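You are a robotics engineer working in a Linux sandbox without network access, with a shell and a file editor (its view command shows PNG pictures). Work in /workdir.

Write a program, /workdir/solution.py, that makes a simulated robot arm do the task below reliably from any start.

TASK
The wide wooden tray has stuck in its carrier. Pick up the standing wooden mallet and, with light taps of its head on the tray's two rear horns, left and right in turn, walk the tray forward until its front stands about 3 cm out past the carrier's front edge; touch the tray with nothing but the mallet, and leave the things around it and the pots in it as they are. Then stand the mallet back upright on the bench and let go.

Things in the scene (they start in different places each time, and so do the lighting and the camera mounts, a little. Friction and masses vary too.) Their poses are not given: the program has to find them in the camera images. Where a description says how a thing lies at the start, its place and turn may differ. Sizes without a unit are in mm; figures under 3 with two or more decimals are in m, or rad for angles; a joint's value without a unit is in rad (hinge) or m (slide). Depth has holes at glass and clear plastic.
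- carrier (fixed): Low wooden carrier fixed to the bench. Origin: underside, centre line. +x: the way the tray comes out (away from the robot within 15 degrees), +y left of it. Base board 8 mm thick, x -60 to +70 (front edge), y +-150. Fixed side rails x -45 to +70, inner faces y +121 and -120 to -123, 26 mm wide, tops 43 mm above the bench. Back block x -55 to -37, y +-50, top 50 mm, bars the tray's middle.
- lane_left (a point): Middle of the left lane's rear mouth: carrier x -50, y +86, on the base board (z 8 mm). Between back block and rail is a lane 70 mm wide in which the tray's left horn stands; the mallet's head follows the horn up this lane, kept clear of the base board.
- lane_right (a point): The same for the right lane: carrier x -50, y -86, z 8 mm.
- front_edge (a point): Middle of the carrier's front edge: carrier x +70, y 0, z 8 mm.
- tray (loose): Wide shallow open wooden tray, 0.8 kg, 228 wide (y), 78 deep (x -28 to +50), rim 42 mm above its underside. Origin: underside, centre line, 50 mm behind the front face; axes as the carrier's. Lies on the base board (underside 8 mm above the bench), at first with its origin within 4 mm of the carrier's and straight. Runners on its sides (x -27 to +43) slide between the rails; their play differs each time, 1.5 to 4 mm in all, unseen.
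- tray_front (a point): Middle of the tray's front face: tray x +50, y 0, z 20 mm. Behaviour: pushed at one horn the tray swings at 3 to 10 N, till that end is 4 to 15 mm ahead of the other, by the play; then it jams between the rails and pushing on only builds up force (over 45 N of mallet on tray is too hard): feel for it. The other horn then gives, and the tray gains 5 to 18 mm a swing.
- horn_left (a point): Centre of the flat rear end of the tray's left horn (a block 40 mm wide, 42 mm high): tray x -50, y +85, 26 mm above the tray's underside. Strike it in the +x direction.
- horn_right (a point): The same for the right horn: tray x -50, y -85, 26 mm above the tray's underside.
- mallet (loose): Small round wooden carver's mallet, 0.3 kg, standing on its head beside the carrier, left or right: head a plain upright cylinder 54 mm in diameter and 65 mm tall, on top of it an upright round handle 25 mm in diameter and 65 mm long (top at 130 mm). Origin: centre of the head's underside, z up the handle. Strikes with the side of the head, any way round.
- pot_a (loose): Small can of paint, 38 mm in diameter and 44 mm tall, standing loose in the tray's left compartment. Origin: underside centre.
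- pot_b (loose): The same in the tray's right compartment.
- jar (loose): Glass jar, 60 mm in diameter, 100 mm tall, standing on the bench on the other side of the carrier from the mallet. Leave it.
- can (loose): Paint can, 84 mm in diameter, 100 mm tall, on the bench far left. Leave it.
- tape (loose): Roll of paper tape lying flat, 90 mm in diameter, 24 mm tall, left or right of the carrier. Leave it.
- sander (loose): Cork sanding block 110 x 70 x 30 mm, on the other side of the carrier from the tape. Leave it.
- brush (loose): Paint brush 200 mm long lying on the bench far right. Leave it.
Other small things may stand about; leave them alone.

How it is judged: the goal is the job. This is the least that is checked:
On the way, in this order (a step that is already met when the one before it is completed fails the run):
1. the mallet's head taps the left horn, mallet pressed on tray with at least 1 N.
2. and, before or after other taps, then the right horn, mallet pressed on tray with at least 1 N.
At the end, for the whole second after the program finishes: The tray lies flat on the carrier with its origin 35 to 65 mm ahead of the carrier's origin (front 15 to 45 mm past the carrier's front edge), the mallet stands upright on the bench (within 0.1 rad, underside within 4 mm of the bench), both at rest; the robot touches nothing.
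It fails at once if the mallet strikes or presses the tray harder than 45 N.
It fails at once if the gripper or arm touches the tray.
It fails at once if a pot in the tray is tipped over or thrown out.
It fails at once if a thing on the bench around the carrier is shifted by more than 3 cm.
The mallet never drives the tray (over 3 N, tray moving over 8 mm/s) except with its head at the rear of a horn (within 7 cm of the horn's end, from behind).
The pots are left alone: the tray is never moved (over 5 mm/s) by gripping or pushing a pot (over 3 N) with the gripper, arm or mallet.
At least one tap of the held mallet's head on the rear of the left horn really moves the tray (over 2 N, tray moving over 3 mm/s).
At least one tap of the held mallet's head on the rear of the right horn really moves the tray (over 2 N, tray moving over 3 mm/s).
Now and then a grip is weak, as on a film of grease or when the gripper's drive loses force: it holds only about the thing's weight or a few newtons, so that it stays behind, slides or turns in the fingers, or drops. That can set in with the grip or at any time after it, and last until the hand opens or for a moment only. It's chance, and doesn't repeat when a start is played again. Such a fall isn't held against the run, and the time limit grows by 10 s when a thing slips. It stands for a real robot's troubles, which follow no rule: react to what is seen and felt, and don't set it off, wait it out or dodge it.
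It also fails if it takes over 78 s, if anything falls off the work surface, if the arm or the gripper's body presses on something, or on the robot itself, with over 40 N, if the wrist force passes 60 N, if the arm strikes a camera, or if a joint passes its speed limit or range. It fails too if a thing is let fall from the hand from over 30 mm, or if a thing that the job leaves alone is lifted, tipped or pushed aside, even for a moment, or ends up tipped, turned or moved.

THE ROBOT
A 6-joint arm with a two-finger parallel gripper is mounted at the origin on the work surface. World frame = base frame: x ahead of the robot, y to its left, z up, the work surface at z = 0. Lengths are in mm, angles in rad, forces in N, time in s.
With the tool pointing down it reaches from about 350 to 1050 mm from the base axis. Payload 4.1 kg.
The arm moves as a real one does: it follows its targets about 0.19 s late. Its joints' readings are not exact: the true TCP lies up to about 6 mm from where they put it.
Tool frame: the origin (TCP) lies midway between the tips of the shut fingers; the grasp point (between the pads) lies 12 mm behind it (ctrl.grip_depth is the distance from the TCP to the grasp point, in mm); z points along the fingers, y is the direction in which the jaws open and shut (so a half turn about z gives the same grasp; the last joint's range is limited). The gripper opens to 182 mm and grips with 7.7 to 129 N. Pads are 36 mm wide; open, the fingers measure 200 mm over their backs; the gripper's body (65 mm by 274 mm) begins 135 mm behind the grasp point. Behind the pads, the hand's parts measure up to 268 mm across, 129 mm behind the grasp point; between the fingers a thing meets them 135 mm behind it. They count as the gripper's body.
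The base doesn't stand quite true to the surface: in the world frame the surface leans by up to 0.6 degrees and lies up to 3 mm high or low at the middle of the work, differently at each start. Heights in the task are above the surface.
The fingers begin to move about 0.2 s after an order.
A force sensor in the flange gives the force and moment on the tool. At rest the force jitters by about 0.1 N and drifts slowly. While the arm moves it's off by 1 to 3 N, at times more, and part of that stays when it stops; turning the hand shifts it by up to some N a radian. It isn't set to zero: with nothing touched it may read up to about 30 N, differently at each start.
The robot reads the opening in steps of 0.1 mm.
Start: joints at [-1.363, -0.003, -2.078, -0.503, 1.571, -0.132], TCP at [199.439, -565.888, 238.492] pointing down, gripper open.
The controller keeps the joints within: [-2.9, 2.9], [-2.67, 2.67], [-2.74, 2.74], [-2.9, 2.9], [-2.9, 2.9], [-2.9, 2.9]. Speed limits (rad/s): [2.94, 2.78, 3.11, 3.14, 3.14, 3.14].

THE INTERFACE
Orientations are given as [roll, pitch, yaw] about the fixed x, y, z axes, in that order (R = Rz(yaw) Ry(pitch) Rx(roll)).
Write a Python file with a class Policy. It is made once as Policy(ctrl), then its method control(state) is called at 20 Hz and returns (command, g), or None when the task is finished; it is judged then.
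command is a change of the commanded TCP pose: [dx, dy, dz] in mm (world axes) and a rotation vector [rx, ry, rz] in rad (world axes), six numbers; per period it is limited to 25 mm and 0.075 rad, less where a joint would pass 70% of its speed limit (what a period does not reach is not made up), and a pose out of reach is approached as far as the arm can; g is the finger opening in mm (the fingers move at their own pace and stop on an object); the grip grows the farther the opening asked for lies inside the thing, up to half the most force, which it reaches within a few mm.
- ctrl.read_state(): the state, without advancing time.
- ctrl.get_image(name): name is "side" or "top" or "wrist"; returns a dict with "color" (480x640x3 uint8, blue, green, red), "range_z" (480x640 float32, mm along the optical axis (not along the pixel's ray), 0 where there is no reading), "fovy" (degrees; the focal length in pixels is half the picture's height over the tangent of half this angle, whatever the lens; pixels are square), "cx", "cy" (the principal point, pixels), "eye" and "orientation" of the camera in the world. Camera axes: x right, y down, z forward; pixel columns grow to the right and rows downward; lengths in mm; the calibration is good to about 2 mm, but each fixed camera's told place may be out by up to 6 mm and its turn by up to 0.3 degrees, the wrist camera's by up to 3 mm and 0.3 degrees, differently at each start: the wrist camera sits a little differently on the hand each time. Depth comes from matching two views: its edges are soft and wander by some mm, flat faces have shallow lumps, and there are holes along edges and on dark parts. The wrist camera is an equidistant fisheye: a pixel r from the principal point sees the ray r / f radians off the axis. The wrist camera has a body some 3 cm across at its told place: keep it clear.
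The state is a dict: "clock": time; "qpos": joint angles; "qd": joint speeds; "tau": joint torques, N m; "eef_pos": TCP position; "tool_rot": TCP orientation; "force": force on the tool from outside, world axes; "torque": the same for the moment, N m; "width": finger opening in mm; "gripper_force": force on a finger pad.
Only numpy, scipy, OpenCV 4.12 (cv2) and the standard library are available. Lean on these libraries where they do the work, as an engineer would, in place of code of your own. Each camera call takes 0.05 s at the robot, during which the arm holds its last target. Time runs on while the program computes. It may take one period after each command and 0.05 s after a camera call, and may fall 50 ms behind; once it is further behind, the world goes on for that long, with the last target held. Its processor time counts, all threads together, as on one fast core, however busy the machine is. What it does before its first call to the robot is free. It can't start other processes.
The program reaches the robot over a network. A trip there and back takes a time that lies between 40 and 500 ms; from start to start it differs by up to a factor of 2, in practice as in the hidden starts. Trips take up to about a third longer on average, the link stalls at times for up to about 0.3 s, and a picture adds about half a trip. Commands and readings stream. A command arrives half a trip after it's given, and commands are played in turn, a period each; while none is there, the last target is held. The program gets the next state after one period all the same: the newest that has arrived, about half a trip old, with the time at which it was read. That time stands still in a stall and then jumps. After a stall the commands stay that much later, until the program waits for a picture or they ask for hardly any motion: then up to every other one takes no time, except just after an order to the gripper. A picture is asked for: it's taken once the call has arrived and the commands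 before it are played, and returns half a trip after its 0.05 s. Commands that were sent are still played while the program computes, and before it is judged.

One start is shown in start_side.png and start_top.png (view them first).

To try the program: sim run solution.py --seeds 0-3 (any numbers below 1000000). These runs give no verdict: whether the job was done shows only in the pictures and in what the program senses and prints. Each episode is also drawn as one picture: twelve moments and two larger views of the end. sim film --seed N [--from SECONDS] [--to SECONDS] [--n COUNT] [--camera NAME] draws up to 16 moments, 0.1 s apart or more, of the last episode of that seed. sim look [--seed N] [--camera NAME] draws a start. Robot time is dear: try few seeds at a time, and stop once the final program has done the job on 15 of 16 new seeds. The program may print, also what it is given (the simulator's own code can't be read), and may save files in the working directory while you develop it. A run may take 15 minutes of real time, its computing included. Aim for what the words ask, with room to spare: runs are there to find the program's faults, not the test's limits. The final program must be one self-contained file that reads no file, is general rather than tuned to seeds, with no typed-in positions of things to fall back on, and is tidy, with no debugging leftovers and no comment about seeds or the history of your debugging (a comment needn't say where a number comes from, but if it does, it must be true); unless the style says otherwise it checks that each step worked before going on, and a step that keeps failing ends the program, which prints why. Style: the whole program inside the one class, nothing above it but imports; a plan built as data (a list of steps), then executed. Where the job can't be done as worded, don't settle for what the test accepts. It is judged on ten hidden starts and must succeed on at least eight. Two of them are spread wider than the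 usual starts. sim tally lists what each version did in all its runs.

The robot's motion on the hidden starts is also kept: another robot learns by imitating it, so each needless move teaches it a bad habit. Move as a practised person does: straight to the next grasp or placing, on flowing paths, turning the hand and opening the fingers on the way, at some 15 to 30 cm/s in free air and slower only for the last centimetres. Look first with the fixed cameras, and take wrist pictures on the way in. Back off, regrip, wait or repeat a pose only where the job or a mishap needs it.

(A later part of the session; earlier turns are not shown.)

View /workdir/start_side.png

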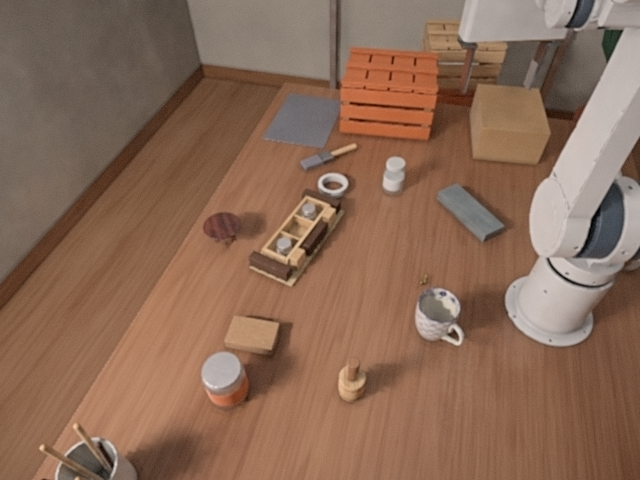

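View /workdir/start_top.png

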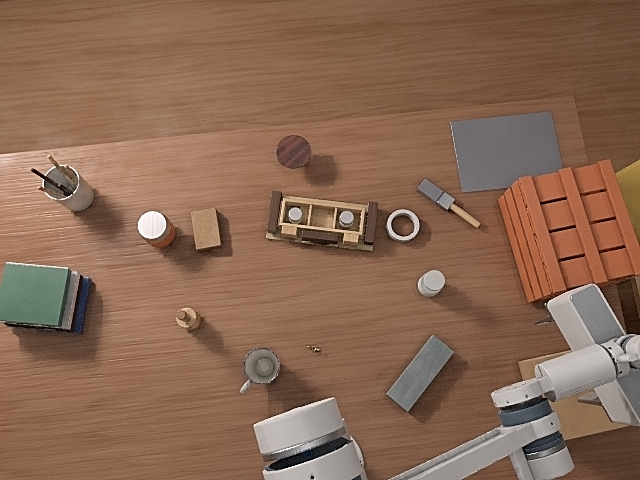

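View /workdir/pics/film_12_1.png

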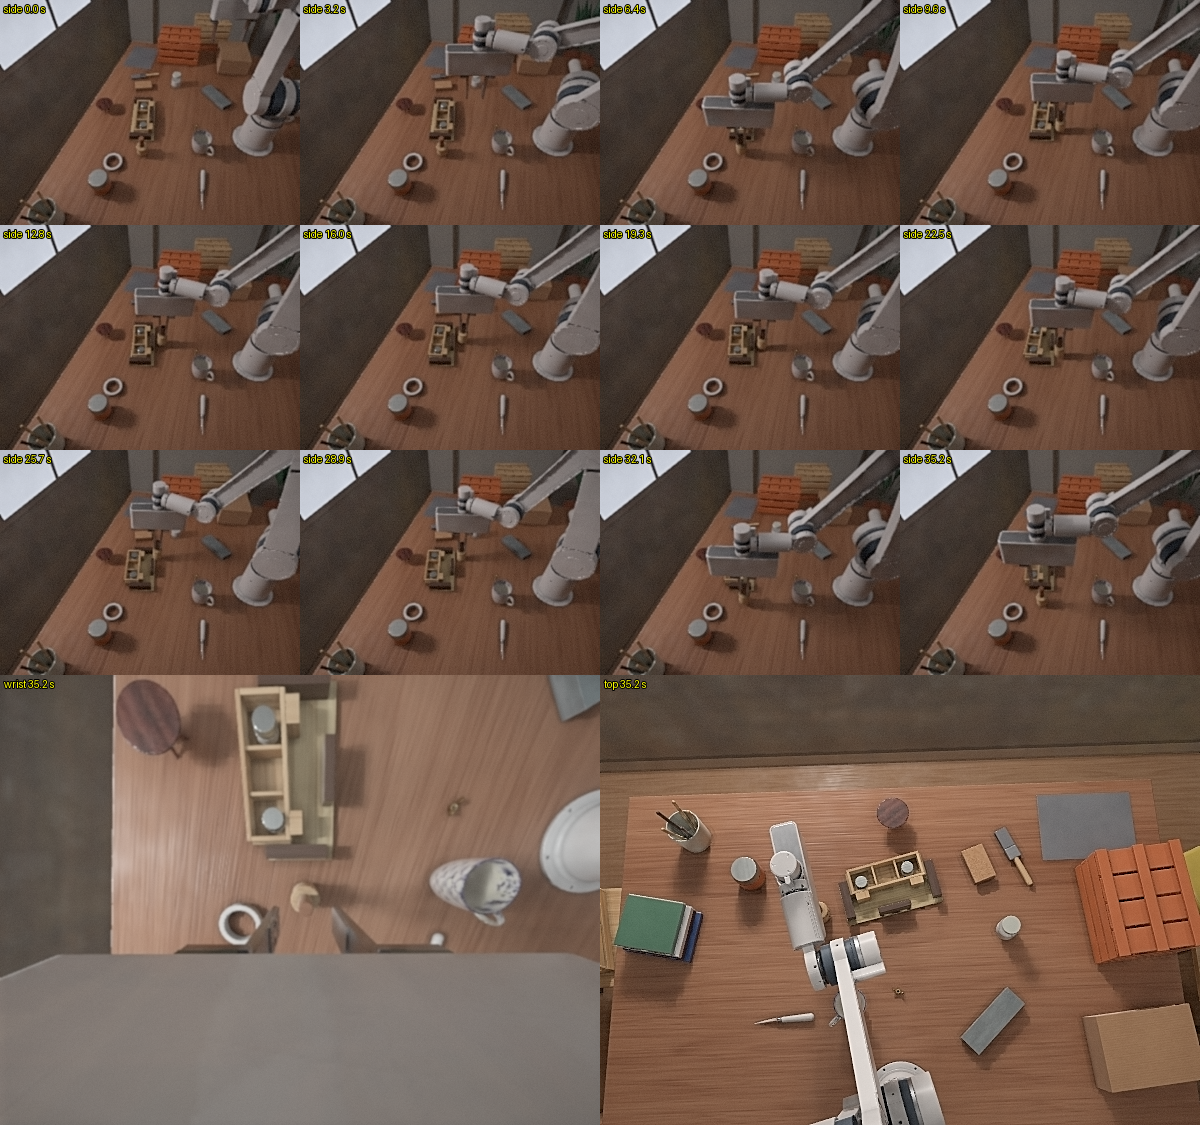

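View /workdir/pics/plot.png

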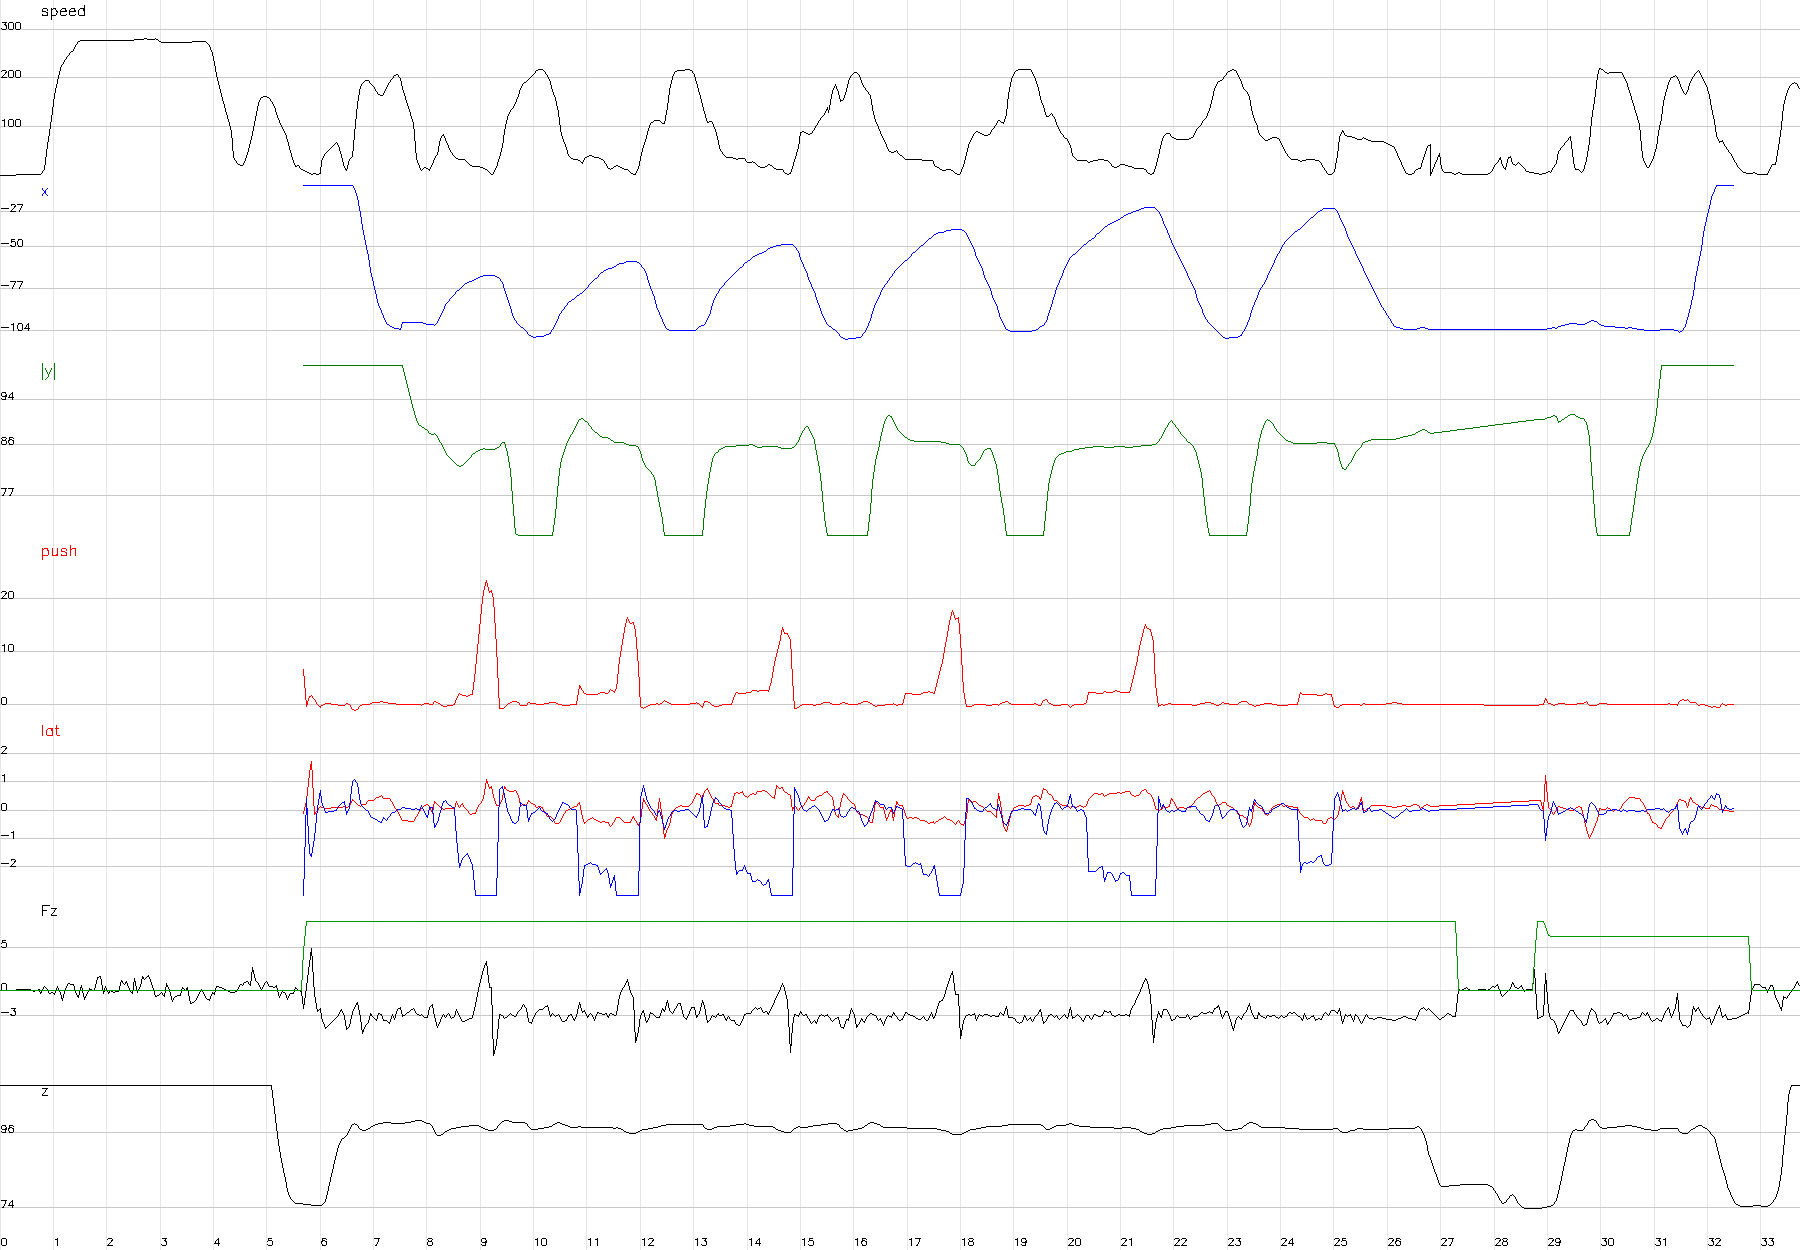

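```bash
cd /workdir; python3 - <<'E'
import pickle,numpy as np
L=pickle.load(open('d/r_2100_-86.pkl','rb'))['log']
last=None
for l in L:
    s=l[2];k=(round(s['width'],1),round(s['gripper_force']))
    if k!=last and s['width']<30: print(l[0],round(s['clock'],2),k,s['eef_pos'].round(1),l[1].round(1))
    last=k
E
python3 an.py r_2152_-288
```

View /workdir/pics/plot.png

```text
lift 5.69 (24.7, 37) [543.9 221.7  75. ] [543.1 221.6  73.8]
lift 5.74 (24.0, 64) [543.9 221.5  74.7] [543.1 221.6  75.8]
lift 5.84 (24.1, 64) [544.  221.4  74.7] [543.1 221.6  83.9]
lift 5.89 (24.0, 65) [544.  221.3  74.6] [543.1 221.6  88.4]
lift 6.0 (24.0, 64) [543.9 221.2  74.7] [543.1 221.6  94. ]
line up 6.09 (24.0, 65) [540.7 220.3  75.8] [542.3 221.2  94.9]
line up 6.3 (24.0, 64) [539.5 220.   89.7] [539.9 220.2  95. ]
line up 6.34 (24.0, 65) [540.6 220.3  92. ] [536.  218.5  95.1]
line up 6.4 (24.0, 64) [541.8 220.6  93.9] [530.4 216.1  95.3]
line up 6.45 (24.0, 65) [542.1 220.7  94.6] [523.3 213.   95.4]
line up 6.49 (24.0, 64) [542.  220.6  95. ] [514.6 209.3  95.7]
line up 6.6 (24.0, 65) [541.9 220.1  98.4] [494.6 200.7  96.2]
line up 6.75 (24.0, 64) [522.8 212.   96.8] [471.1 185.   96.9]
line up 6.8 (24.0, 65) [514.1 208.3  96.6] [466.  178.3  97. ]
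line up 6.85 (24.0, 64) [505.3 204.4  96.8] [462.4 170.7  97.2]
line up 7.3 (24.0, 65) [462.8 144.   98.8] [472.7  84.2  97.4]
line up 7.35 (24.0, 64) [463.9 134.1  98.8] [473.9  78.3  97.4]
line up 7.39 (24.0, 65) [465.2 125.7  98.8] [474.8  74.1  97.4]
line up 7.44 (24.0, 64) [467.  115.5  98.7] [475.4  71.6  97.4]
walk the tray 7.81 (24.0, 65) [476.1  72.2  99.4] [475.9  68.7  97.4]
walk the tray 8.01 (24.0, 64) [475.4  70.   98.7] [489.8  70.8  97.3]
feel 8.56 (24.0, 65) [497.2  68.8  97.5] [503.4  74.   97.1]
feel 8.61 (24.0, 64) [498.8  68.8  97.6] [503.7  74.1  97.1]
feel 8.91 (24.0, 65) [504.7  72.8  98.1] [510.2  75.6  97. ]
walk the tray 8.96 (24.1, 65) [505.4  73.2  98. ] [506.8  74.8  97.1]
walk the tray 9.11 (24.3, 65) [506.9  73.8  96.8] [496.1  71.8  97.2]
walk the tray 9.25 (24.3, 64) [506.9  73.8  96.6] [483.   62.5  97.4]
walk the tray 9.31 (24.1, 64) [506.4  73.9  97.3] [479.9  57.2  97.4]
walk the tray 9.36 (24.0, 65) [504.9  74.   98.3] [478.3  50.8  97.5]
walk the tray 9.41 (24.0, 64) [502.1  74.   99.2] [478.1  43.2  97.5]
feel 10.54 (24.0, 65) [523.  -95.9  98.5] [535.9 -95.   96.9]
feel 10.62 (24.0, 64) [526.9 -97.2  98. ] [537.4 -94.7  96.9]
feel 10.66 (24.0, 65) [528.4 -97.7  97.7] [538.8 -94.4  96.9]
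feel 10.71 (24.0, 64) [530.  -98.2  97.6] [540.3 -94.   96.8]
feel 10.87 (24.0, 65) [534.6 -99.8  97.7] [544.7 -93.   96.8]
feel 10.91 (24.0, 64) [535.6 -99.7  97.5] [546.1 -92.7  96.8]
feel 11.31 (24.0, 65) [548.3 -93.5  97.4] [553.4 -91.   96.7]
feel 11.36 (24.0, 64) [549.3 -93.1  97.4] [554.8 -90.7  96.7]
feel 11.41 (24.0, 65) [549.8 -92.9  97.4] [555.4 -90.5  96.7]
feel 11.44 (24.0, 64) [550.1 -92.7  97.4] [555.8 -90.4  96.6]
feel 11.52 (24.0, 65) [551.2 -91.9  97.3] [556.9 -90.2  96.6]
walk the tray 11.66 (24.1, 65) [553.4 -91.3  96.9] [551.  -91.6  96.7]
walk the tray 11.91 (24.1, 64) [554.1 -90.7  95.9] [532.7 -94.9  96.9]
walk the tray 12.01 (24.0, 65) [552.1 -89.7  96.6] [522.1 -93.6  97.1]
walk the tray 12.06 (24.0, 64) [549.5 -88.6  96.9] [516.4 -90.9  97.1]
walk the tray 12.52 (24.0, 65) [505.9 -76.2  98.3] [490.1 -10.7  97.4]
walk the tray 12.54 (24.0, 64) [504.4 -72.   98.4] [ 4.876e+02 -1.000e-01  9.740e+01]
walk the tray 12.76 (24.0, 65) [493.6 -27.9  98.3] [478.2  41.7  97.5]
walk the tray 12.81 (24.0, 64) [491.2 -17.4  98.3] [477.7  50.2  97.5]
feel 13.31 (24.0, 65) [484.2  65.   97. ] [503.2  73.9  97.1]
feel 13.36 (24.0, 64) [488.8  67.8  97.3] [504.6  74.3  97.1]
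feel 13.42 (24.0, 65) [493.7  70.   97.6] [506.1  74.6  97.1]
feel 13.49 (24.0, 64) [498.1  71.7  97.7] [509.   75.3  97.1]
feel 14.41 (24.0, 65) [523.6  78.2  97.7] [529.3  80.   96.8]
walk the tray 14.56 (24.1, 65) [525.6  78.6  97.1] [523.5  78.6  96.9]
walk the tray 14.86 (24.1, 64) [526.   78.6  96.7] [503.1  73.9  97.1]
walk the tray 14.89 (24.0, 65) [525.1  78.7  97.2] [499.5  72.9  97.2]
walk the tray 14.96 (24.0, 64) [521.4  78.6  97.7] [495.5  71.6  97.2]
walk the tray 15.11 (24.0, 65) [508.2  78.3  97.6] [482.4  61.7  97.4]
walk the tray 15.16 (24.0, 64) [504.2  77.1  97.7] [479.5  56.1  97.4]
feel 16.56 (24.0, 65) [538.6 -97.8  97.6] [554.2 -90.8  96.7]
feel 16.61 (24.0, 64) [541.5 -98.6  97.4] [555.6 -90.5  96.7]
feel 17.36 (24.0, 65) [566.9 -88.4  97.2] [573.2 -86.4  96.4]
feel 17.41 (24.0, 64) [568.4 -88.1  97.2] [574.1 -86.2  96.4]
feel 17.52 (24.0, 65) [571.4 -87.4  97.2] [577.1 -85.5  96.4]
walk the tray 17.71 (24.1, 65) [573.3 -86.6  96.5] [571.5 -86.8  96.5]
walk the tray 18.01 (24.1, 64) [574.3 -86.   95.6] [551.1 -91.5  96.7]
walk the tray 18.06 (24.0, 64) [573.4 -85.6  95.9] [547.8 -92.3  96.8]
walk the tray 19.31 (24.0, 65) [485.3   7.8  98.4] [487.   66.7  97.3]
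walk the tray 19.36 (24.0, 64) [483.   18.1  98.4] [491.6  69.7  97.3]
walk the tray 19.41 (24.0, 65) [481.3  27.8  98.4] [495.9  71.7  97.2]
walk the tray 19.46 (24.0, 64) [480.4  36.6  98.5] [499.9  73.   97.2]
walk the tray 19.77 (24.0, 65) [495.   68.8  97.8] [519.3  77.7  96.9]
feel 19.81 (24.0, 64) [499.   70.5  98. ] [520.7  78.   96.9]
feel 20.19 (24.0, 65) [522.2  77.4  98. ] [532.4  80.7  96.8]
feel 20.26 (24.0, 64) [524.   78.   97.9] [533.9  81.   96.7]
feel 20.31 (24.0, 65) [525.5  78.4  97.9] [535.3  81.4  96.7]
feel 20.36 (24.0, 64) [526.9  78.8  97.9] [536.8  81.7  96.7]
feel 20.86 (24.0, 65) [540.3  82.   97.4] [546.   83.9  96.6]
feel 20.97 (24.0, 64) [542.   82.5  97.3] [547.8  84.3  96.6]
feel 21.11 (24.0, 65) [545.   83.1  97.4] [550.7  84.9  96.5]
feel 21.16 (24.0, 64) [545.9  83.3  97.4] [551.6  85.1  96.5]
feel 21.21 (24.0, 65) [546.7  83.5  97.3] [552.5  85.3  96.5]
walk the tray 21.36 (24.1, 65) [548.4  84.1  96.5] [546.4  83.9  96.6]
walk the tray 21.61 (24.1, 64) [549.4  84.5  95.7] [529.6  80.   96.8]
walk the tray 21.66 (24.0, 64) [548.8  84.5  96.1] [526.2  79.3  96.8]
walk the tray 22.07 (24.0, 65) [519.9  80.7  97.8] [499.   72.8  97.2]
walk the tray 22.11 (24.0, 64) [517.1  79.4  97.9] [495.   71.3  97.2]
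walk the tray 22.36 (24.0, 65) [499.8  72.8  98. ] [478.1  48.7  97.5]
walk the tray 22.4 (24.0, 64) [496.5  71.3  98. ] [478.4  40.6  97.5]
walk the tray 23.06 (24.0, 65) [488.9 -27.6  96.6] [512.1 -87.2  97.2]
walk the tray 23.11 (24.0, 64) [491.6 -38.1  96.8] [516.9 -91.2  97.1]
walk the tray 23.41 (24.0, 65) [515.5 -87.4  99. ] [544.5 -93.   96.8]
walk the tray 23.46 (24.0, 64) [521.3 -90.9  99.1] [547.9 -92.3  96.7]
feel 24.11 (24.0, 65) [567.6 -88.5  97.3] [577.2 -85.5  96.4]
feel 24.17 (24.0, 64) [569.5 -87.7  97.2] [578.7 -85.1  96.4]
feel 24.21 (24.0, 65) [570.8 -87.2  97.2] [580.1 -84.8  96.3]
feel 24.26 (24.0, 64) [572.4 -86.8  97.2] [581.6 -84.5  96.3]
walk the tray 25.06 (24.0, 65) [585.8 -82.6  97.1] [561.3 -89.2  96.2]
walk the tray 25.11 (24.0, 64) [582.1 -81.6  96.6] [558.  -90.   96.2]
walk the tray 25.21 (24.0, 65) [573.6 -81.7  95.9] [551.2 -91.6  96.2]
walk the tray 25.31 (24.0, 64) [566.3 -84.7  96.5] [544.5 -93.2  96.2]
walk the tray 25.41 (24.0, 65) [559.4 -88.1  97. ] [537.8 -94.8  96.2]
walk the tray 25.56 (24.0, 64) [549.  -92.3  97.1] [527.7 -97.1  96.2]
walk the tray 25.76 (24.0, 65) [535.4 -96.   97. ] [ 514.3 -100.3   96.2]
walk the tray 25.82 (24.0, 64) [531.5 -97.   97. ] [ 511.9 -100.9   96.2]
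walk the tray 25.87 (24.0, 65) [528.1 -97.8  97. ] [ 511.  -101.1   96.2]
walk the tray 25.91 (24.0, 64) [525.3 -98.4  97. ] [ 511.1 -101.7   96.2]
walk the tray 26.32 (24.0, 65) [ 511.5 -102.1   97.1] [ 511.1 -101.7   93.5]
walk the tray 26.37 (24.0, 64) [ 511.5 -102.2   97.1] [ 511.1 -101.7   91.2]
walk the tray 26.42 (24.0, 65) [ 511.5 -102.3   97.1] [ 511.1 -101.7   89. ]
walk the tray 26.48 (24.0, 64) [ 511.6 -102.4   97.2] [ 511.1 -101.7   86.7]
walk the tray 26.77 (24.0, 65) [ 512.2 -102.7   90. ] [ 511.1 -101.7   79.4]
walk the tray 26.98 (24.0, 64) [ 510.5 -102.2   80.7] [ 511.1 -101.7   79.4]
walk the tray 27.07 (24.0, 65) [ 510.8 -102.3   80.1] [ 511.1 -101.7   79.4]
walk the tray 27.12 (24.0, 64) [ 511.1 -102.3   80.2] [ 511.1 -101.7   79.4]
walk the tray 27.32 (28.0, 0) [ 511.5 -102.5   80.6] [ 511.1 -101.7   79.4]
grasp 28.77 (24.7, 29) [ 514.9 -104.9   73.7] [ 515.9 -104.    73.5]
lift 28.82 (24.1, 64) [ 515.  -104.8   73.8] [ 515.9 -104.    74.4]
lift 28.97 (24.0, 60) [ 515.4 -104.9   74. ] [ 515.9 -104.    84.5]
lift 29.02 (24.1, 51) [ 515.6 -105.    74.2] [ 515.9 -104.    89.1]
lift 29.07 (24.1, 50) [ 515.8 -105.1   74.3] [ 515.9 -104.    92.6]
let go 32.83 (25.1, 0) [539.8 220.6  74.4] [540.1 220.6  73.4]
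```

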